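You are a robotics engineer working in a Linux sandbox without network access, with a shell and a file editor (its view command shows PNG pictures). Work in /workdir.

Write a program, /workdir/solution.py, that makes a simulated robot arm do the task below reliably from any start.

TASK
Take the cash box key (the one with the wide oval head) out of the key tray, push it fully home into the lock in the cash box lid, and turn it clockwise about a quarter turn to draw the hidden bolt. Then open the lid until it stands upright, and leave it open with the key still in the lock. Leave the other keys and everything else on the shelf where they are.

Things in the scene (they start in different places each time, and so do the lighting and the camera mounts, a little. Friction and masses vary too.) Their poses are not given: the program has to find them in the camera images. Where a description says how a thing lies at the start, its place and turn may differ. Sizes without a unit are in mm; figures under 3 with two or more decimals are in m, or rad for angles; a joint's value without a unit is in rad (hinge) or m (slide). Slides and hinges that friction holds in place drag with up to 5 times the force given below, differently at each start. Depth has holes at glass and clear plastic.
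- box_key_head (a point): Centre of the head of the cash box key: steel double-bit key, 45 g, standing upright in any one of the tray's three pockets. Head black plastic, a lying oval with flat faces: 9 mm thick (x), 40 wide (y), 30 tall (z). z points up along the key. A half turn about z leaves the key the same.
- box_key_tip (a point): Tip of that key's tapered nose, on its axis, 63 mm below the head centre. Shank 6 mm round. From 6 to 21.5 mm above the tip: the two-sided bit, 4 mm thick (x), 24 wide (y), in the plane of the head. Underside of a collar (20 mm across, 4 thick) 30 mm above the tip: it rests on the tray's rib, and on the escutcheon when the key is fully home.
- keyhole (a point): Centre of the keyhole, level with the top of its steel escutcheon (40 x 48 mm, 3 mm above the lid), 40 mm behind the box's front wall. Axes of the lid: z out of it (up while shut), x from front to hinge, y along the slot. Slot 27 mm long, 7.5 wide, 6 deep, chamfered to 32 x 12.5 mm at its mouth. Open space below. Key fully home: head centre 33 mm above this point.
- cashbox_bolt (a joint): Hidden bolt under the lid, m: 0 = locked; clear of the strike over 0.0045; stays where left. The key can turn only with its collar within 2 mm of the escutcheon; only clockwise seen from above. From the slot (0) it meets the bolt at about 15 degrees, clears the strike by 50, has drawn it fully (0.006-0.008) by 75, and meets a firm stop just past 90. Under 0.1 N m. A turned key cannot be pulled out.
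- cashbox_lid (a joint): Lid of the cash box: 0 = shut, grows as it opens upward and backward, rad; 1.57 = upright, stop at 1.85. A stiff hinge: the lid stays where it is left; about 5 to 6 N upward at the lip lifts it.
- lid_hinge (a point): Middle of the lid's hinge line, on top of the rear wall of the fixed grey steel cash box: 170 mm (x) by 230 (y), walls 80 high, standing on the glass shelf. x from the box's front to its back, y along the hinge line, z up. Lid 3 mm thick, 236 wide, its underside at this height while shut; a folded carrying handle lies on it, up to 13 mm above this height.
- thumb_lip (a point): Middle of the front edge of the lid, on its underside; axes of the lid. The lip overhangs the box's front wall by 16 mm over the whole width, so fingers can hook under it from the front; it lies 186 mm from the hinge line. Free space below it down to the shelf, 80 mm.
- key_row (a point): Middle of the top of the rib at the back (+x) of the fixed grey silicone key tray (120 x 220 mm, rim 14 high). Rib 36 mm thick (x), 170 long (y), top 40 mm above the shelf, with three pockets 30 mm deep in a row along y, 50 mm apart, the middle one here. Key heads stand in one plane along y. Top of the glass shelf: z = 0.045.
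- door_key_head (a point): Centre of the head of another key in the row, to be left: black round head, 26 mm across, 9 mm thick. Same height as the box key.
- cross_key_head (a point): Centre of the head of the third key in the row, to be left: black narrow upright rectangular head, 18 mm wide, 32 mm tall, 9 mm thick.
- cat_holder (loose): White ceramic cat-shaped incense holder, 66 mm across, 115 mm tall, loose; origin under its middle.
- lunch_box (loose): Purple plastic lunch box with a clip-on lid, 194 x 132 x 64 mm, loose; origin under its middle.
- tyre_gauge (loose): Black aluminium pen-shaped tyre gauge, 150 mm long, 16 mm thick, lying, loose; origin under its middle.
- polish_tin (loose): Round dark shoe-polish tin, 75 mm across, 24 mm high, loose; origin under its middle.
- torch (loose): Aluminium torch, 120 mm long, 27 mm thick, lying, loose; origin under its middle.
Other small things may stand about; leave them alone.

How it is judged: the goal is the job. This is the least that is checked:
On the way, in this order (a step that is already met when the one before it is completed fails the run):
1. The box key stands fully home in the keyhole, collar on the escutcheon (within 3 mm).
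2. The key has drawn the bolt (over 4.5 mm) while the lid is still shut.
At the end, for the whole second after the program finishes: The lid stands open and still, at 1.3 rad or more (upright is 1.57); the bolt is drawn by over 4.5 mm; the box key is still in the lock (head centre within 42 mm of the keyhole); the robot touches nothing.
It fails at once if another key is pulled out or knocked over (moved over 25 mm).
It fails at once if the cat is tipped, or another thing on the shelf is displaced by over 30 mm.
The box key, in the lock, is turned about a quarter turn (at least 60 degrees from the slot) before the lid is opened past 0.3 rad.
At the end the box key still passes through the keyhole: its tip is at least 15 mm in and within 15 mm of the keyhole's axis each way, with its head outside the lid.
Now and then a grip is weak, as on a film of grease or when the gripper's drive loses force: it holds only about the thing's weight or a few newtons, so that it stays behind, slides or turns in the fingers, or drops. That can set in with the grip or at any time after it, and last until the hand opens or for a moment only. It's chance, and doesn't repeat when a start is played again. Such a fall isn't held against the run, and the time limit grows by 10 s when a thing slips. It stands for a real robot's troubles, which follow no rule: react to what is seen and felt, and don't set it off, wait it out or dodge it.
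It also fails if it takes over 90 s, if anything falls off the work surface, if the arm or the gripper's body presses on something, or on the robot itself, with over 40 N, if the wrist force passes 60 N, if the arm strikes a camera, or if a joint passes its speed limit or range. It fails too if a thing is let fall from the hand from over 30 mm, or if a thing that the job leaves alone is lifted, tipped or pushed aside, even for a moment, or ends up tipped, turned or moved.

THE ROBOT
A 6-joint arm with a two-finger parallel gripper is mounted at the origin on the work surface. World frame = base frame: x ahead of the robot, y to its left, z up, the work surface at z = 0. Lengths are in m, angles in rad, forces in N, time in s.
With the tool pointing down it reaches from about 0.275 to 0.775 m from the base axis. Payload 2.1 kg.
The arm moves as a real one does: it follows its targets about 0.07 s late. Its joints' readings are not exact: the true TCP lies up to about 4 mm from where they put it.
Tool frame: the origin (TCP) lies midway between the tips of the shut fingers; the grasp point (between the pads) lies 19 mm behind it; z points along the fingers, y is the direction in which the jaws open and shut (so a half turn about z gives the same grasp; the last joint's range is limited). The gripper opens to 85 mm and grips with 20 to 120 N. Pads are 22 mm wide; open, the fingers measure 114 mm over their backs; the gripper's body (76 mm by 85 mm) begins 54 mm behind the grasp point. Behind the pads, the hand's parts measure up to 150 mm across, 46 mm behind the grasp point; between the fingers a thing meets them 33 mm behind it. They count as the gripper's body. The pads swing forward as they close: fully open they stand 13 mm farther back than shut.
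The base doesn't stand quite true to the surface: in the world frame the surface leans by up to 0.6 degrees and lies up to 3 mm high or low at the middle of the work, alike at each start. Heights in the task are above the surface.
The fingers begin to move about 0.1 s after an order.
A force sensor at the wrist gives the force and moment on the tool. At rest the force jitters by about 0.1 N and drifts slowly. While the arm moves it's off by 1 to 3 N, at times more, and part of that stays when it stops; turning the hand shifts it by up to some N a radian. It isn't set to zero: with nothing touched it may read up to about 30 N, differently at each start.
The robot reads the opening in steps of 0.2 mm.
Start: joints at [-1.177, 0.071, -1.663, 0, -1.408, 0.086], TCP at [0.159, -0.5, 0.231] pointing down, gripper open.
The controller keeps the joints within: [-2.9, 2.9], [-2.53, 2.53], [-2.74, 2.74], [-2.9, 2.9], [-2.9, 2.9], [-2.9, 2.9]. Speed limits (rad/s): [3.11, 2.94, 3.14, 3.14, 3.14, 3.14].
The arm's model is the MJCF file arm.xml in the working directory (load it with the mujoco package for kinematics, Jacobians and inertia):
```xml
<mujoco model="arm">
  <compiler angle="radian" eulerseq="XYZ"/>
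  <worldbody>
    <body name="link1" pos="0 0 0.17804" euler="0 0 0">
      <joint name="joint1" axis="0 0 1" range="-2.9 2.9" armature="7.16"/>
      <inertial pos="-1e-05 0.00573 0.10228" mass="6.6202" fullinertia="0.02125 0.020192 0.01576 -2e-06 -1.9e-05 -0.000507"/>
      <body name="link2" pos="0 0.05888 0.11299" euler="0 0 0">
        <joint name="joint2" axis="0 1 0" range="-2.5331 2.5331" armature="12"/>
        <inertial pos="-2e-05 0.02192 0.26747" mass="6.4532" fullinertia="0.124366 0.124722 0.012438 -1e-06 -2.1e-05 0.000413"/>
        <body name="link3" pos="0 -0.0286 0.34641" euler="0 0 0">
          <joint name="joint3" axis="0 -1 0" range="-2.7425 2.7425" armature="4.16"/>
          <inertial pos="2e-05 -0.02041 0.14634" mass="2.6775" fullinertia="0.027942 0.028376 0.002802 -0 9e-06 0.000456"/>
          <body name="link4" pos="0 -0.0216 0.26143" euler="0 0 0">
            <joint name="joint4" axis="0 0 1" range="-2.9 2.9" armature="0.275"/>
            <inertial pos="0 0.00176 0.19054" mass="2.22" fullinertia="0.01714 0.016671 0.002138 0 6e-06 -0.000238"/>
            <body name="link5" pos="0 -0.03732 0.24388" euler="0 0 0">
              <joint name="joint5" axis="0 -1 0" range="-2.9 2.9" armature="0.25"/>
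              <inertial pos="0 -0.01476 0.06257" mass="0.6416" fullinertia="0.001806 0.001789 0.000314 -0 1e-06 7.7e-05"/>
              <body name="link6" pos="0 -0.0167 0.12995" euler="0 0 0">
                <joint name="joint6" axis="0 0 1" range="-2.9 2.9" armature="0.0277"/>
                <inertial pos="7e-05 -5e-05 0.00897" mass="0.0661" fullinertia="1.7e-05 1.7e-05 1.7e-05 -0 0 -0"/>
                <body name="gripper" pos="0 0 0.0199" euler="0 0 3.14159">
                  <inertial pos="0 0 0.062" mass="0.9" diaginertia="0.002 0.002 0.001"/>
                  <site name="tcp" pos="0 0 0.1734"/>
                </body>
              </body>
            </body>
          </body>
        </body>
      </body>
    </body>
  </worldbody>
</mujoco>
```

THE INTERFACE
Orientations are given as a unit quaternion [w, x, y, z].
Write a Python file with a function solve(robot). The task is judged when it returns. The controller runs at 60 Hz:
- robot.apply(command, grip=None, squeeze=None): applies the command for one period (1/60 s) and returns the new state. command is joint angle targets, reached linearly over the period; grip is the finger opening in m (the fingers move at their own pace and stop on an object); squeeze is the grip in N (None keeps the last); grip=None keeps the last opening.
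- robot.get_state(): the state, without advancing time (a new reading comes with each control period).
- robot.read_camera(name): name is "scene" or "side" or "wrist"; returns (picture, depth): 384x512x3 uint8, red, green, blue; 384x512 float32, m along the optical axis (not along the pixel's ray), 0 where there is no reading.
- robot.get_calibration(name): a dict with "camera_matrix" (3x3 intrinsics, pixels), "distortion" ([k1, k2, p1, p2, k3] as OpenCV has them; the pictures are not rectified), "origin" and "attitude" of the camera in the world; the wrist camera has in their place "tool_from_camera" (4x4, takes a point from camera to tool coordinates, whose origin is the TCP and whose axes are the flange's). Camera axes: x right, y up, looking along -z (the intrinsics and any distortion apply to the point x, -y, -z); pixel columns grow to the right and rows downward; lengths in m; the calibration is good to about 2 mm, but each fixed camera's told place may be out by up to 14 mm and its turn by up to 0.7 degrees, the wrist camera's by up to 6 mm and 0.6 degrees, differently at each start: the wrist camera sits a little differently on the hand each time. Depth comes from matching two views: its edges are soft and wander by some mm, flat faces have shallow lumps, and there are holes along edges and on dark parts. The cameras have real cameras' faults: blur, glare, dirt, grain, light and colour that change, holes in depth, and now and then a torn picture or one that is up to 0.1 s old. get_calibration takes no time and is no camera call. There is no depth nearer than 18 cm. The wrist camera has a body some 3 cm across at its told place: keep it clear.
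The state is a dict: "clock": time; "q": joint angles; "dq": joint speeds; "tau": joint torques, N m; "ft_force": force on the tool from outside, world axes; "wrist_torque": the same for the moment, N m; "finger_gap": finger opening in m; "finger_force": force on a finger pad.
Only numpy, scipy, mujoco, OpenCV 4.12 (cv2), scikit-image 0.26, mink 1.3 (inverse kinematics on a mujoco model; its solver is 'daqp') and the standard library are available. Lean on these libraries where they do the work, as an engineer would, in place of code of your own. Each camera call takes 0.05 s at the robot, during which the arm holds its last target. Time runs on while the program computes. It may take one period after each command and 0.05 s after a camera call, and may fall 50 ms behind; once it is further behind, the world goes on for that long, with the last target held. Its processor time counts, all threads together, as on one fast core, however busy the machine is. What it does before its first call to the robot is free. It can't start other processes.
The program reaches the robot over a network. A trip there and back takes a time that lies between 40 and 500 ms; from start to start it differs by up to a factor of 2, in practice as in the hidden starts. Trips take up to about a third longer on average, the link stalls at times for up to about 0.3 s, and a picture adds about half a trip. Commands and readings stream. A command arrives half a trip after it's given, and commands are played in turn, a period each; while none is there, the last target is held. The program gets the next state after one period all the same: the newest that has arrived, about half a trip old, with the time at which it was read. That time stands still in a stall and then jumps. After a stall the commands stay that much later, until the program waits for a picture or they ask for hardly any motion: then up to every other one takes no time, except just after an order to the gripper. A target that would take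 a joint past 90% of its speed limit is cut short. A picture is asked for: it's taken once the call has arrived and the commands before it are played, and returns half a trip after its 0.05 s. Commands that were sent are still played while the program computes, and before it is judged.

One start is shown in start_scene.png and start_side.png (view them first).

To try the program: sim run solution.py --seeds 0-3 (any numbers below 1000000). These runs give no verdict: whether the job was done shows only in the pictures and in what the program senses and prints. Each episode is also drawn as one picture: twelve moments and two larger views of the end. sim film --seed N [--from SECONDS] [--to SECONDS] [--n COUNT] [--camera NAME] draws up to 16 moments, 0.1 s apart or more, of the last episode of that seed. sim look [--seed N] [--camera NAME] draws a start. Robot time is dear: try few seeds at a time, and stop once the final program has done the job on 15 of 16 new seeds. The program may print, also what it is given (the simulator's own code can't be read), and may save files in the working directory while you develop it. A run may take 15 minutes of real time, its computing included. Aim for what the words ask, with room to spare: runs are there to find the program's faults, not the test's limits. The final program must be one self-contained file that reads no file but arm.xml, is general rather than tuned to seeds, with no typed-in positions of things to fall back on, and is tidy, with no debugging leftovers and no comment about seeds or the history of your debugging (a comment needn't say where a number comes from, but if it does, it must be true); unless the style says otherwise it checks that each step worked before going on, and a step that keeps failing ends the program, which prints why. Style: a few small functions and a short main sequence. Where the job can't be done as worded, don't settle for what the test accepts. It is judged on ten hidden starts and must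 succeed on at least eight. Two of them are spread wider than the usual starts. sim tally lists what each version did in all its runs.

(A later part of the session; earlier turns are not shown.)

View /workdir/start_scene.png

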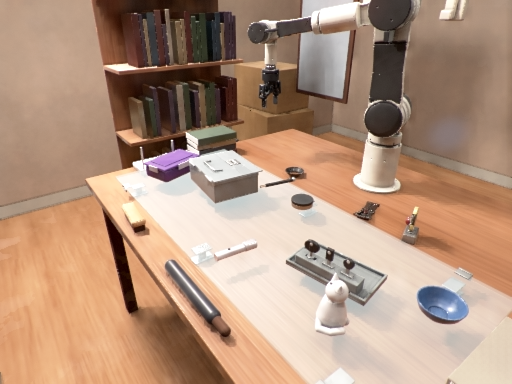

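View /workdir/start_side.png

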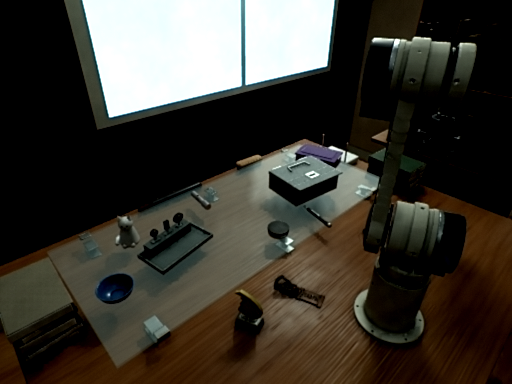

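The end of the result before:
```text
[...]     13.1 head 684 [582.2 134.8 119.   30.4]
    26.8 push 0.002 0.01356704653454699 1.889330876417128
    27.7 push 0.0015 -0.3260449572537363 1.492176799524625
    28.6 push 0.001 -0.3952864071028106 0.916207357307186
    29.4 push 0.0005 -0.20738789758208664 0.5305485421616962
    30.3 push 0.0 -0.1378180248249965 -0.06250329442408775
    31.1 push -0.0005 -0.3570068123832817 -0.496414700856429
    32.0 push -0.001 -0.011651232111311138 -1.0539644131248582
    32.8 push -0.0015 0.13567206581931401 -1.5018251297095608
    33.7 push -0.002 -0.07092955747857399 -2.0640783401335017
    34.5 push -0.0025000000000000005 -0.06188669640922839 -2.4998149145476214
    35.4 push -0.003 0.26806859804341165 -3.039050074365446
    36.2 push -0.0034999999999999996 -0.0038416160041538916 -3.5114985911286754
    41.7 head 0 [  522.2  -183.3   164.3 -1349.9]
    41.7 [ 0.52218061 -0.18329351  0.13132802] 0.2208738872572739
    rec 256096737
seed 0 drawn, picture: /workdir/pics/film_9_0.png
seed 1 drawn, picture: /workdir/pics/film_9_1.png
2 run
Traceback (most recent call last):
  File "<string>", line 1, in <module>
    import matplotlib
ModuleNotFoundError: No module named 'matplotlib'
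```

View /workdir/pics/film_9_0.png

```bash
cd /workdir; cat > show.py <<'E'
import sys,pickle,cv2,numpy as np,mujoco
M=mujoco.MjModel.from_xml_path('arm.xml');Dd=mujoco.MjData(M)
def fk(q):
    Dd.qpos[:]=q;mujoco.mj_kinematics(M,Dd);T=np.eye(4);T[:3,3]=Dd.site_xpos[0];T[:3,:3]=Dd.site_xmat[0].reshape(3,3);return T
def load(n): return pickle.load(open(f'd/r{n}.pkl','rb'))
if __name__=='__main__':
  log,pics,cal,msg=load(sys.argv[2])
  if sys.argv[1]=='p':
    a=int(sys.argv[3]) if len(sys.argv)>3 else 0;b=int(sys.argv[4]) if len(sys.argv)>4 else 99
    I=[]
    for k,(n,(rgb,d),st,i) in list(enumerate(pics))[a:b]:
        r=rgb[...,::-1].copy();cv2.putText(r,f"{k} {st['clock']:.1f}",(5,20),0,.7,(0,0,255),2)
        I+=[r,cv2.applyColorMap(np.clip((d-.15)/.25*255,0,255).astype(np.uint8),cv2.COLORMAP_TURBO)]
    while len(I)%4:I.append(0*I[0])
    cv2.imwrite('m.png',np.vstack([np.hstack(I[i:i+4]) for i in range(0,len(I),4)]))
  else:
    t0,t1,dt=map(float,sys.argv[3:6]);np.set_printoptions(suppress=True,linewidth=200);f0=None
    for q,k,s in log:
        if t0<=s['clock']<=t1:
            t0=s['clock']+dt-1e-3;T=fk(s['q'])
            if f0 is None:f0=s['ft_force'];m0=s['wrist_torque']
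            print('%.2f'%s['clock'],(fk(q)[:3,3]*1e3).round(1),(T[:3,3]*1e3).round(1),'%.1f'%np.degrees(np.arctan2(T[1,0],T[0,0])),'F',(s['ft_force']-f0).round(1),'M',(s['wrist_torque']-m0).round(2),'%.1f %.1f'%(s['finger_gap']*1e3,s['finger_force']))
E
python show.py p 256096737 6 ; python show.py l 256096737 14 47 .3; python show.py l 256260683 29 49 .3
```

View /workdir/m.png

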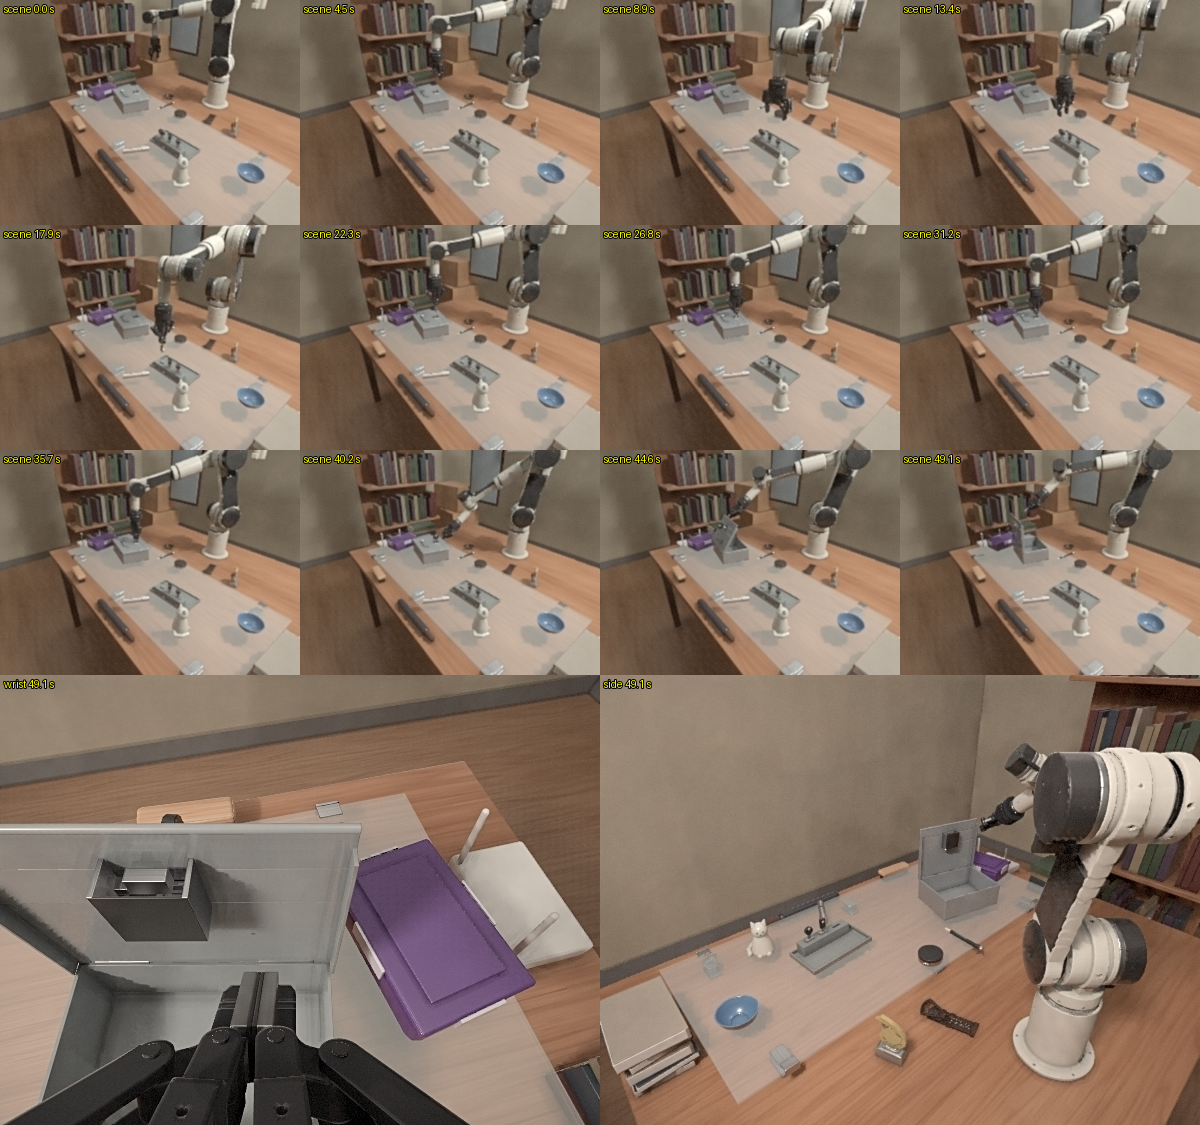

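```text
14.01 [582.1 135.1 128.6] [582.8 135.1 148.6] 91.5 F [0. 0. 0.] M [0. 0. 0.] 35.0 0.0
14.32 [582.1 135.1 107.4] [582.4 135.1 129. ] 91.6 F [-0.4  0.4  0.1] M [0. 0. 0.] 35.0 0.0
14.66 [582.1 135.1 105.2] [581.9 135.  106.4] 91.6 F [-0.1  0.2 -0.6] M [-0.   -0.01  0.  ] 35.0 0.0
14.96 [582.1 135.1 105.2] [582.1 135.1 105. ] 91.6 F [ 0.   0.2 -0.5] M [-0. -0.  0.] 20.4 0.0
15.27 [582.1 135.1 105.2] [582.2 135.1 105.1] 91.6 F [-0.2  0.3  3.6] M [ 0.01 -0.04  0.01] 8.3 42.2
15.60 [582.1 135.1 105.2] [582.2 135.1 105.1] 91.6 F [-0.1 -0.1 -0.6] M [ 0.01 -0.01  0.  ] 8.9 3.8
15.90 [582.1 135.1 105.2] [582.2 135.1 105.1] 91.6 F [ 0.   0.1 -0.4] M [ 0.   -0.02  0.  ] 8.9 3.8
16.44 [582.1 135.1 105.2] [582.2 135.1 105.1] 91.6 F [-0.2  0.1 -0.8] M [-0.01  0.    0.  ] 8.9 3.8
16.76 [582.1 135.1 109.9] [582.2 135.1 105.1] 91.6 F [-0.2 -0.1 -0.8] M [ 0.  0. -0.] 8.9 3.8
17.07 [582.1 135.1 133.8] [581.7 135.  110. ] 91.6 F [-0.6  0.1 -1.3] M [-0.    0.01  0.  ] 8.9 3.2
17.38 [582.1 135.1 164.6] [582.1 135.1 133.2] 91.6 F [-0.4 -0.3 -1.2] M [ 0. -0.  0.] 6.3 0.0
17.68 [582.1 135.1 195. ] [582.  135.  161.7] 91.6 F [-0.4 -0.  -0.5] M [-0. -0.  0.] 0.0 0.0
18.01 [582.1 135.1 208.5] [582.3 135.1 194.1] 91.6 F [-0.2  0.3 -0.4] M [0.   0.   0.01] 0.0 0.0
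18.32 [582.1 135.1 209.1] [582.2 135.1 208.1] 91.6 F [-0.1  0.2 -0.2] M [-0. -0.  0.] 0.0 0.0
18.95 [582.1 135.1 209.1] [582.1 135.1 209. ] 91.6 F [ 0.   0.2 -0.7] M [ 0.    0.01 -0.  ] 0.0 0.0
19.26 [579.9 123.2 209.2] [582.1 135.1 209.1] 91.6 F [-0.3 -0.2 -0.6] M [-0.    0.    0.01] 0.0 0.0
19.56 [569.   65.4 209.4] [580.2 126.3 209.2] 92.0 F [ 0.1  0.5 -0.7] M [ 0.04 -0.   -0.  ] 0.0 0.0
19.87 [550.2 -34.8 209.8] [570.4  73.9 209.6] 93.8 F [ 0.1  0.5 -0.4] M [ 0.02 -0.02  0.01] 0.0 0.0
20.17 [ 535.3 -113.6  210.1] [553.9 -13.7 210.5] 96.7 F [-0.5  0.5  0.2] M [ 0.   -0.01  0.02] 0.0 0.0
20.48 [ 524.7 -169.7  210.3] [ 536.1 -108.   210.9] 99.9 F [-0.3 -0.6 -1.1] M [-0.03 -0.01  0.03] 0.0 0.0
20.77 [ 522.2 -183.3  210.3] [ 524.5 -168.2  210.9] 101.9 F [-0.7 -0.3 -0.4] M [-0.03 -0.01  0.03] 0.0 0.0
21.07 [ 522.2 -183.3  210.3] [ 522.1 -183.2  210.4] 102.6 F [-0.8 -0.2 -0.3] M [-0.01 -0.02  0.04] 0.0 0.0
21.57 [ 522.2 -183.3  210.3] [ 522.2 -183.2  210.3] 102.7 F [-0.8 -0.3 -0.3] M [-0.01 -0.01  0.03] 0.0 0.0
21.87 [ 522.2 -183.3  191.8] [ 522.2 -183.2  210.3] 102.7 F [-0.8 -0.4 -0.1] M [-0.01 -0.02  0.04] 0.0 0.0
22.19 [ 522.2 -183.3  186.3] [ 522.1 -183.1  191. ] 102.7 F [-0.5  0.1 -0.8] M [-0.   -0.01  0.04] 0.0 0.0
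22.79 [ 522.2 -183.3  186.3] [ 522.1 -183.1  186.1] 102.7 F [-0.5 -0.1 -0.1] M [ 0.   -0.02  0.04] 0.0 0.0
23.09 [ 522.2 -183.3  185.8] [ 522.2 -183.2  186.3] 102.7 F [-0.7 -0.  -0.3] M [ 0.   -0.02  0.04] 0.0 0.0
23.40 [ 522.2 -183.3  182.6] [ 522.5 -183.3  186.3] 102.7 F [-0.6 -0.2 -0.3] M [-0.   -0.02  0.04] 0.0 0.0
23.71 [ 522.2 -183.3  177.3] [ 522.5 -183.3  183.8] 102.7 F [-0.4 -0.2 -0.4] M [ 0.   -0.01  0.03] 0.0 0.0
24.02 [ 522.2 -183.3  169.6] [ 522.2 -183.3  177.5] 102.7 F [-0.6  0.3 -0.5] M [ 0.   -0.03  0.04] 0.0 0.0
24.32 [ 522.2 -183.3  162.4] [ 522.2 -183.3  170.2] 102.7 F [-0.6 -0.8 -0.3] M [-0.   -0.03  0.04] 0.0 0.0
24.62 [ 522.2 -183.3  156.6] [ 522.2 -183.3  163.1] 102.7 F [-0.9  0.2 -0.7] M [-0.01 -0.02  0.03] 0.0 0.0
24.93 [ 522.2 -183.3  153.8] [ 522.2 -183.3  157.1] 102.7 F [-0.6  0.  -0.4] M [ 0.   -0.02  0.04] 0.0 0.0
25.24 [ 522.2 -183.3  153.3] [ 522.2 -183.3  154. ] 102.7 F [-0.5 -0.2 -0.1] M [ 0.   -0.02  0.04] 0.0 0.0
25.55 [ 522.2 -183.3  153.3] [ 522.2 -183.3  153.3] 102.7 F [-0.7 -0.1 -0.6] M [ 0.   -0.02  0.04] 0.0 0.0
26.01 [ 522.2 -183.3  153.3] [ 522.2 -183.3  153.4] 102.7 F [-0.7  0.2 -0.4] M [ 0.   -0.02  0.03] 0.0 0.0
26.31 [ 522.2 -183.3  152.3] [ 522.2 -183.3  153.3] 102.7 F [-0.7 -0.2 -0.3] M [-0.01 -0.02  0.04] 0.0 0.0
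26.61 [ 522.2 -183.3  152.3] [ 522.1 -183.3  152.2] 102.7 F [-0.8 -0.2 -0.6] M [-0.   -0.01  0.04] 0.0 0.0
26.95 [ 522.2 -183.3  152.2] [ 522.1 -183.3  152.2] 102.7 F [-0.5 -0.1 -0.2] M [-0.01 -0.02  0.05] 0.0 0.0
27.25 [ 522.2 -183.3  151.8] [ 522.2 -183.3  152.2] 102.7 F [-0.8 -0.1 -0. ] M [-0.   -0.02  0.04] 0.0 0.0
27.56 [ 522.2 -183.3  151.8] [ 522.2 -183.3  151.8] 102.7 F [-0.5 -0.1 -0.4] M [-0.01 -0.02  0.04] 0.0 0.0
27.86 [ 522.2 -183.3  151.5] [ 522.2 -183.3  151.8] 102.7 F [-0.6 -0.2 -0.3] M [-0.   -0.02  0.05] 0.0 0.0
28.20 [ 522.2 -183.3  151.3] [ 522.2 -183.3  151.5] 102.7 F [-0.6  0.1 -0.3] M [-0.   -0.02  0.04] 0.0 0.0
28.52 [ 522.2 -183.3  151.3] [ 522.2 -183.3  151.3] 102.7 F [-0.5 -0.4 -0.2] M [-0.   -0.02  0.04] 0.0 0.0
28.82 [ 522.2 -183.3  150.8] [ 522.1 -183.3  151.3] 102.7 F [-0.6 -0.2 -0.3] M [-0.   -0.01  0.04] 0.0 0.0
29.13 [ 522.2 -183.3  150.8] [ 522.2 -183.3  150.9] 102.7 F [-0.6 -0.1 -0.3] M [ 0.   -0.02  0.04] 0.0 0.0
29.44 [ 522.2 -183.3  150.8] [ 522.2 -183.3  150.8] 102.7 F [-0.5 -0.  -0.5] M [-0.   -0.03  0.03] 0.0 0.0
29.75 [ 522.2 -183.3  150.3] [ 522.2 -183.3  150.8] 102.7 F [-0.3 -0.  -0.2] M [-0.   -0.02  0.03] 0.0 0.0
30.05 [ 522.2 -183.3  150.3] [ 522.1 -183.3  150.3] 102.7 F [-0.7 -0.2 -0.2] M [ 0.   -0.02  0.04] 0.0 0.0
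30.36 [ 522.2 -183.3  150.2] [ 522.2 -183.3  150.3] 102.7 F [-0.6  0.  -0.4] M [-0.   -0.02  0.04] 0.0 0.0
30.67 [ 522.2 -183.3  149.8] [ 522.3 -183.3  150.2] 102.7 F [-0.5 -0.  -0.3] M [-0.01 -0.01  0.04] 0.0 0.0
30.98 [ 522.2 -183.3  149.8] [ 522.2 -183.3  149.8] 102.7 F [-0.4 -0.1 -0.2] M [ 0.   -0.02  0.04] 0.0 0.0
31.28 [ 522.2 -183.3  149.4] [ 522.2 -183.3  149.8] 102.7 F [-0.6 -0.3 -0.3] M [-0.   -0.02  0.04] 0.0 0.0
31.59 [ 522.2 -183.3  149.3] [ 522.2 -183.3  149.5] 102.7 F [-0.7  0.1 -0.2] M [ 0.   -0.01  0.04] 0.0 0.0
31.90 [ 522.2 -183.3  149.3] [ 522.2 -183.3  149.3] 102.7 F [-0.8 -0.3 -0.4] M [-0.   -0.02  0.04] 0.0 0.0
32.20 [ 522.2 -183.3  148.8] [ 522.2 -183.3  149.3] 102.7 F [-0.7 -0.1 -0.3] M [ 0.   -0.02  0.05] 0.0 0.0
32.51 [ 522.2 -183.3  148.8] [ 522.2 -183.3  148.9] 102.7 F [-0.8 -0.1  0.1] M [ 0.   -0.02  0.04] 0.0 0.0
32.82 [ 522.2 -183.3  148.8] [ 522.2 -183.3  148.8] 102.7 F [-0.6  0.1  0. ] M [ 0.   -0.01  0.05] 0.0 0.0
33.12 [ 522.2 -183.3  148.3] [ 522.2 -183.3  148.9] 102.7 F [-1.  -0.  -0.2] M [ 0.01 -0.02  0.04] 0.0 0.0
33.43 [ 522.2 -183.3  148.3] [ 522.2 -183.3  148.3] 102.7 F [-0.9 -0.2  0.1] M [-0.   -0.02  0.05] 0.0 0.0
33.74 [ 522.2 -183.3  148.2] [ 522.2 -183.3  148.3] 102.7 F [-0.8 -0.  -0.1] M [-0.   -0.02  0.04] 0.0 0.0
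34.10 [ 522.2 -183.3  147.8] [ 522.2 -183.3  148.1] 102.7 F [-0.9  0.  -0.2] M [-0.   -0.02  0.04] 0.0 0.0
34.41 [ 522.2 -183.3  147.8] [ 522.2 -183.3  147.8] 102.7 F [-1.  -0.  -0.1] M [-0.01 -0.02  0.03] 0.0 0.0
34.72 [ 522.2 -183.3  147.4] [ 522.2 -183.3  147.8] 102.7 F [-0.7 -0.1 -0.2] M [ 0.   -0.01  0.04] 0.0 0.0
35.02 [ 522.2 -183.3  147.3] [ 522.2 -183.3  147.4] 102.7 F [-0.6 -0.3 -0.1] M [ 0.   -0.02  0.04] 0.0 0.0
35.32 [ 522.2 -183.3  147.3] [ 522.2 -183.3  147.3] 102.7 F [-0.8 -0.1 -0.3] M [-0.01 -0.02  0.04] 0.0 0.0
35.62 [ 522.2 -183.3  146.8] [ 522.2 -183.3  147.3] 102.7 F [-0.8 -0.2  0.1] M [ 0.   -0.02  0.04] 0.0 0.0
35.93 [ 522.2 -183.3  146.8] [ 522.2 -183.3  146.8] 102.7 F [-0.7 -0.2 -0.1] M [ 0.   -0.01  0.04] 0.0 0.0
36.24 [ 522.2 -183.3  146.9] [ 522.2 -183.3  146.8] 102.7 F [-0.8 -0.2  0.1] M [-0.   -0.02  0.04] 0.0 0.0
36.55 [ 522.2 -183.3  147.8] [ 522.2 -183.3  146.8] 102.7 F [-1.  -0.2  0. ] M [-0.   -0.02  0.04] 0.0 0.0
36.85 [ 522.2 -183.3  147.8] [ 521.9 -183.2  147. ] 102.1 F [-0.6 -0.1 -0.2] M [ 0.   -0.02  0.04] 0.0 0.0
37.15 [ 522.2 -183.3  147.8] [ 522.  -183.2  147.1] 89.1 F [ 0.5  0.2 -0.4] M [ 0.    0.01 -0.  ] 0.0 0.0
37.45 [ 522.2 -183.3  147.8] [ 522.  -183.2  147.1] 63.9 F [1.5 0.4 0.3] M [ 0.03  0.04 -0.08] 0.0 0.0
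37.75 [ 522.2 -183.3  147.8] [ 522.  -183.3  147.4] 57.7 F [ 1.8  0.1 -0.4] M [ 0.03  0.04 -0.1 ] 0.0 0.0
38.05 [ 522.2 -183.3  147.8] [ 522.2 -183.3  147.8] 57.5 F [ 2.   0.5 -0.1] M [ 0.04  0.04 -0.09] 0.0 0.0
38.35 [ 522.2 -183.3  147.8] [ 522.2 -183.3  147.8] 43.0 F [ 3.1 -0.3  0.6] M [ 0.06  0.06 -0.12] 0.0 0.0
38.66 [ 522.2 -183.3  147.8] [ 522.2 -183.3  147.8] 19.6 F [ 3.2 -0.5 -0. ] M [ 0.1   0.06 -0.14] 0.0 0.0
39.26 [ 522.2 -183.3  147.8] [ 522.1 -183.3  147.8] 16.7 F [ 3.8 -0.7 -0.1] M [ 0.1   0.06 -0.14] 0.0 0.0
39.57 [ 522.2 -183.3  147.8] [ 522.2 -183.3  147.8] 16.7 F [ 3.4 -0.9 -0.2] M [ 0.11  0.06 -0.14] 0.0 0.0
39.95 [ 522.2 -183.3  147.8] [ 522.2 -183.3  147.9] 16.7 F [ 3.5 -1.2 -0.3] M [ 0.1   0.05 -0.14] 40.0 0.0
40.25 [ 522.2 -183.3  172.1] [ 522.2 -183.3  147.9] 16.7 F [ 3.6 -1.  -0.1] M [ 0.1   0.07 -0.14] 40.0 0.0
40.56 [ 522.  -182.9  208.4] [ 521.1 -183.   168.6] 16.7 F [ 3.1 -1.6 -1.8] M [ 0.1   0.07 -0.13] 40.0 0.0
40.86 [ 511.6 -164.3  237.3] [ 522.7 -183.4  210.1] 16.5 F [ 3.8 -1.4 -0. ] M [ 0.08  0.04 -0.14] 40.0 0.0
41.16 [ 511.4 -163.9  237.8] [ 512.3 -165.2  236.6] 13.0 F [ 3.7 -0.   1.2] M [ 0.17  0.09 -0.14] 40.0 0.0
41.69 [ 511.4 -163.9  237.8] [ 511.2 -163.9  237. ] 12.6 F [ 3.3 -1.2  0. ] M [ 0.11  0.06 -0.14] 40.0 0.0
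41.99 [ 500.3 -182.9  228.8] [ 511.3 -164.   237.6] 12.6 F [ 3.6 -0.8 -0.2] M [ 0.12  0.06 -0.15] 40.0 0.0
42.30 [ 463.1 -247.   198.3] [ 501.1 -181.4  226.4] 13.0 F [ 4.6 -1.4  1.2] M [ 0.13  0.16 -0.14] 0.3 0.0
42.60 [ 449.  -271.4  186.7] [ 466.6 -239.1  205.1] 13.1 F [ 1.3 -1.6  1.7] M [ 0.12  0.47 -0.15] 0.0 0.0
42.90 [ 451.8 -270.8  160.4] [ 445.7 -275.   184.9] 11.7 F [ 0.5 -2.2  0.3] M [ 0.13  0.61 -0.16] 0.0 0.0
43.22 [ 458.6 -269.3   99.1] [ 454.  -270.9  160.5] 13.5 F [ 0.1 -1.6  2.5] M [ 0.17  0.5  -0.14] 0.0 0.0
43.52 [ 462.2 -268.5   98.6] [ 458.1 -266.7   95.9] 12.3 F [ 0.5 -1.6  0.1] M [ 0.14  0.61 -0.13] 0.0 0.0
43.83 [ 477.8 -265.    98.6] [ 463.2 -269.   100.5] 12.9 F [ 1.  -1.6  1.2] M [ 0.15  0.53 -0.14] 0.0 0.0
44.14 [ 487.5 -262.8   98.6] [ 477.2 -265.1   98.8] 12.7 F [ 0.9 -1.8  1.1] M [ 0.15  0.54 -0.13] 0.0 0.0
44.45 [ 487.9 -262.7   98.6] [ 487.6 -262.6   98.5] 12.7 F [ 0.9 -1.7  1.3] M [ 0.14  0.53 -0.13] 0.0 0.0
45.02 [ 487.9 -262.7   98.6] [ 488.  -262.6   98.6] 12.7 F [ 0.8 -1.8  1.3] M [ 0.15  0.55 -0.13] 0.0 0.0
45.33 [ 487.9 -262.7  104.9] [ 488.  -262.6   98.6] 12.6 F [ 0.5 -1.9  1. ] M [ 0.15  0.54 -0.14] 0.0 0.0
45.64 [ 487.9 -262.7  106.8] [ 487.8 -263.3  105.3] 12.6 F [ 1.3 -1.9  0.9] M [ 0.15  0.54 -0.13] 0.0 0.0
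45.95 [ 487.9 -262.7  108.7] [ 487.7 -263.3  106.5] 12.7 F [ 0.7 -4.8 -6.8] M [-0.37  1.69 -0.5 ] 0.0 3.3
46.25 [ 488.1 -262.7  114.4] [ 487.6 -263.1  107.6] 12.6 F [ 0.8 -7.6 -7. ] M [-0.7   1.71 -0.92] 0.0 3.6
46.56 [ 488.9 -262.5  125.8] [ 486.  -262.7  110.4] 12.6 F [  3.3  -8.7 -35.2] M [-1.76  5.42 -1.17] 0.0 13.5
29.01 [ 498.1 -280.2  151.9] [ 498.1 -280.2  152. ] 75.9 F [0. 0. 0.] M [0. 0. 0.] 8.3 41.6
29.32 [ 498.1 -280.2  151.5] [ 498.2 -280.3  151.8] 75.9 F [-0.2 -0.2  0.2] M [0.   0.01 0.01] 8.3 41.6
29.62 [ 498.1 -280.2  151.5] [ 498.1 -280.2  151.5] 75.9 F [-0.4 -0.2 -0. ] M [ 0.    0.01 -0.  ] 8.3 41.6
29.93 [ 498.1 -280.2  151.1] [ 498.1 -280.2  151.5] 75.9 F [-0.1 -0.2  0. ] M [ 0.01  0.01 -0.  ] 8.3 41.6
30.33 [ 498.1 -280.2  151. ] [ 498.2 -280.3  151.3] 75.9 F [-1.2  0.3  4.7] M [ 0.11  0.18 -0.  ] 8.3 42.3
30.63 [ 498.1 -280.2  151. ] [ 498.2 -280.3  151.3] 75.9 F [-1.1  0.1  5.9] M [0.11 0.18 0.  ] 8.3 42.5
30.97 [ 498.1 -280.2  150.5] [ 498.2 -280.3  151.3] 75.9 F [-1.3  0.7  7.5] M [ 0.17  0.27 -0.  ] 8.3 42.8
31.28 [ 498.1 -280.2  150.5] [ 498.3 -280.3  151.2] 75.9 F [-2.1  1.  10. ] M [0.25 0.42 0.  ] 8.3 43.1
31.59 [ 498.1 -280.2  150.2] [ 498.3 -280.3  151.2] 75.9 F [-2.   1.1  9.9] M [0.26 0.42 0.  ] 8.3 43.1
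31.99 [ 498.1 -280.2  150. ] [ 498.4 -280.4  151.2] 75.9 F [-2.3  1.3 13.2] M [ 0.38  0.54 -0.  ] 8.3 43.6
32.29 [ 498.1 -280.2  150. ] [ 498.4 -280.4  151.2] 75.9 F [-2.5  1.5 13.2] M [0.37 0.53 0.  ] 8.3 43.6
32.60 [ 498.1 -280.2  151. ] [ 498.4 -280.4  151.2] 75.9 F [-2.7  1.6 13.4] M [0.37 0.53 0.  ] 8.3 43.6
32.93 [ 498.1 -280.2  151. ] [ 498.4 -280.4  151.2] 74.6 F [-0.3 -0.4 11.9] M [0.05 0.03 0.02] 8.3 43.4
33.25 [ 498.1 -280.2  151. ] [ 498.3 -280.4  151.2] 56.4 F [-2.7  2.8 12.8] M [0.3  0.72 0.06] 8.3 43.5
33.56 [ 498.1 -280.2  151. ] [ 497.9 -280.3  151.2] 33.6 F [-5.4  3.7 12.6] M [0.33 1.13 0.13] 8.3 43.5
33.87 [ 498.1 -280.2  151. ] [ 497.9 -280.3  151.2] 31.0 F [-6.   4.5 12.4] M [0.33 1.17 0.13] 8.3 43.5
34.18 [ 498.1 -280.2  151. ] [ 497.9 -280.3  151.2] 28.6 F [-6.1  4.7 12.1] M [0.36 1.18 0.14] 8.3 43.5
34.57 [ 498.1 -280.2  151. ] [ 497.9 -280.3  151.2] 1.2 F [-6.1  7.4 12.5] M [0.52 1.27 0.14] 8.3 43.5
34.88 [ 498.1 -280.2  151. ] [ 497.9 -280.3  151.2] -8.9 F [-5.   8.8 12.5] M [0.53 1.29 0.14] 8.3 43.5
35.27 [ 498.1 -280.2  151. ] [ 497.9 -280.3  151.2] -10.1 F [-4.7  8.  12. ] M [0.51 1.28 0.14] 8.3 43.5
35.58 [ 498.1 -280.2  151. ] [ 497.9 -280.3  151. ] -10.1 F [-0.5  6.2 -0.2] M [0.12 0.34 0.11] 10.7 0.0
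35.90 [ 498.1 -280.2  151. ] [ 498.  -280.3  150.6] -10.1 F [-0.8  6.2  0.6] M [0.12 0.35 0.11] 40.0 0.0
36.23 [ 498.1 -280.2  161.6] [ 498.  -280.2  150.6] -10.1 F [-0.6  6.4  0.5] M [0.12 0.36 0.12] 40.0 0.0
36.52 [ 498.1 -280.2  211. ] [ 496.7 -279.5  166.7] -10.1 F [ 0.5  5.7 -0.9] M [0.12 0.35 0.11] 40.0 0.0
36.84 [ 495.4 -264.9  237.6] [ 498.5 -280.3  212.5] -10.2 F [-0.6  5.6  0.6] M [0.1  0.34 0.11] 40.0 0.0
37.14 [ 495.1 -262.8  241. ] [ 495.4 -262.6  241.1] -13.9 F [-0.8  6.9  1.9] M [0.18 0.37 0.12] 40.0 0.0
37.61 [ 495.1 -262.8  241. ] [ 495.  -262.8  240.4] -14.1 F [-0.6  6.3  0.4] M [0.14 0.36 0.12] 40.0 0.0
37.92 [ 474.5 -275.6  230.2] [ 495.  -263.   240.6] -14.1 F [-0.1  6.2  0.7] M [0.15 0.35 0.12] 36.4 0.0
38.23 [ 416.2 -311.7  199.5] [ 470.1 -278.6  224. ] -13.8 F [0.3 5.9 0.8] M [0.19 0.65 0.23] 0.0 0.0
38.53 [ 393.1 -326.   187.4] [ 412.8 -311.8  200.7] -13.7 F [-0.1  6.3 -1.5] M [0.24 1.44 0.45] 0.0 0.0
38.83 [ 396.4 -326.9  156.8] [ 390.1 -329.   187.6] -14.6 F [ 0.8  5.7 -2.2] M [0.19 1.61 0.45] 0.0 0.0
39.14 [ 402.7 -328.5   99.4] [ 400.  -326.9  150. ] -13.3 F [ 0.9  6.3 -2.6] M [0.2  1.6  0.48] 0.0 0.0
39.46 [ 406.8 -329.5   99.3] [ 402.4 -325.8   95.2] -14.3 F [ 0.8  6.6 -2.9] M [0.21 1.65 0.48] 0.0 0.0
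39.77 [ 421.7 -333.2   99.3] [ 409.6 -330.7  101.2] -13.9 F [ 0.8  5.9 -2.7] M [0.21 1.61 0.47] 0.0 0.0
40.07 [ 431.4 -335.7   99.3] [ 424.4 -333.7   99.2] -14.1 F [ 0.8  6.1 -3. ] M [0.2  1.6  0.47] 0.0 0.0
40.38 [ 431.8 -335.8   99.3] [ 431.8 -335.6   99.2] -14.1 F [ 1.1  6.1 -2.6] M [0.2  1.6  0.48] 0.0 0.0
40.87 [ 431.8 -335.8   99.3] [ 431.8 -335.7   99.2] -14.1 F [ 1.   6.6 -2.7] M [0.21 1.61 0.49] 0.0 0.0
41.17 [ 431.8 -335.8  106.1] [ 431.8 -335.7   99.3] -14.2 F [ 1.3  6.4 -2.5] M [0.22 1.61 0.49] 0.0 0.0
41.48 [ 431.8 -335.8  107.3] [ 431.6 -336.1  106.5] -14.0 F [  2.2   5.6 -11.5] M [0.38 2.72 0.34] 0.0 2.9
41.79 [ 431.8 -335.8  109. ] [ 431.6 -336.   107.3] -14.1 F [ 0.4  3.8 -8.9] M [0.17 2.53 0.12] 0.0 2.4
42.09 [ 431.9 -335.8  114.6] [ 431.5 -335.8  108.9] -14.1 F [ -0.    3.4 -11.3] M [0.21 2.91 0.05] 0.0 3.4
42.40 [ 432.8 -336.   126.5] [ 431.7 -335.7  115.1] -14.1 F [ -0.5   2.6 -11. ] M [ 0.12  2.96 -0.08] 0.0 3.4
42.70 [ 435.1 -336.6  142.7] [ 432.6 -336.   126.7] -14.1 F [ -1.7   2.8 -10.8] M [ 0.14  3.11 -0.1 ] 0.0 3.9
43.00 [ 441.1 -338.1  166.1] [ 435.4 -336.7  144.5] -14.1 F [ -1.4   2.1 -10.6] M [ 0.06  3.06 -0.17] 0.0 3.7
43.30 [ 450.8 -340.5  190.3] [ 441.3 -338.1  167.1] -14.1 F [ -0.1   0.9 -10.7] M [ 0.04  2.98 -0.19] 0.0 3.4
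43.60 [ 466.3 -344.4  216.8] [ 451.8 -340.5  192.8] -14.1 F [ -0.1   1.7 -12. ] M [ 0.06  3.02 -0.18] 0.0 3.5
43.98 [ 493.2 -351.2  246.8] [ 473.2 -345.5  226.7] -14.0 F [  0.7   2.  -12.5] M [ 0.16  3.22 -0.12] 0.0 4.0
44.28 [ 516.2 -356.9  263.8] [ 487.8 -349.2  242.5] -14.1 F [ -1.3   5.6 -11.9] M [0.39 3.23 0.21] 0.0 3.9
44.59 [ 539.4 -362.8  275.6] [ 511.7 -355.3  261.4] -14.0 F [-4.2  5.2 -6.3] M [0.28 2.96 0.15] 0.0 3.7
44.90 [ 560.6 -368.1  282.6] [ 535.8 -361.4  274.7] -14.1 F [-5.2  5.9 -5.4] M [0.24 2.82 0.13] 0.0 3.5
45.20 [ 579.4 -372.8  286.2] [ 557.6 -366.9  282.6] -14.1 F [-5.3  4.9 -4.5] M [0.21 2.66 0.14] 0.0 3.3
45.50 [ 591.  -375.7  287.3] [ 575.7 -371.5  286.8] -14.1 F [-5.4  5.  -3.7] M [0.17 2.49 0.16] 0.0 3.1
45.80 [ 597.3 -377.3  287.6] [ 588.8 -374.8  288.5] -14.1 F [-5.1  5.2 -2.6] M [0.14 2.37 0.17] 0.0 3.0
46.11 [ 599.9 -377.9  287.6] [ 596.8 -376.8  289. ] -14.1 F [-5.   5.4 -2.6] M [0.15 2.32 0.19] 0.0 2.9
46.42 [ 599.7 -377.9  287.7] [ 600.2 -377.6  289.1] -14.1 F [-5.1  5.7 -2.9] M [0.15 2.31 0.2 ] 0.0 2.9
46.72 [ 541.2 -363.2  302.8] [ 598.7 -376.9  289.3] -14.0 F [ 2.1  5.7 -2.5] M [0.17 1.53 0.47] 0.0 0.0
47.04 [ 522.6 -358.5  307.6] [ 531.7 -360.4  309.2] -13.9 F [-0.1  5.8 -2.2] M [0.22 1.65 0.48] 0.0 0.0
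```

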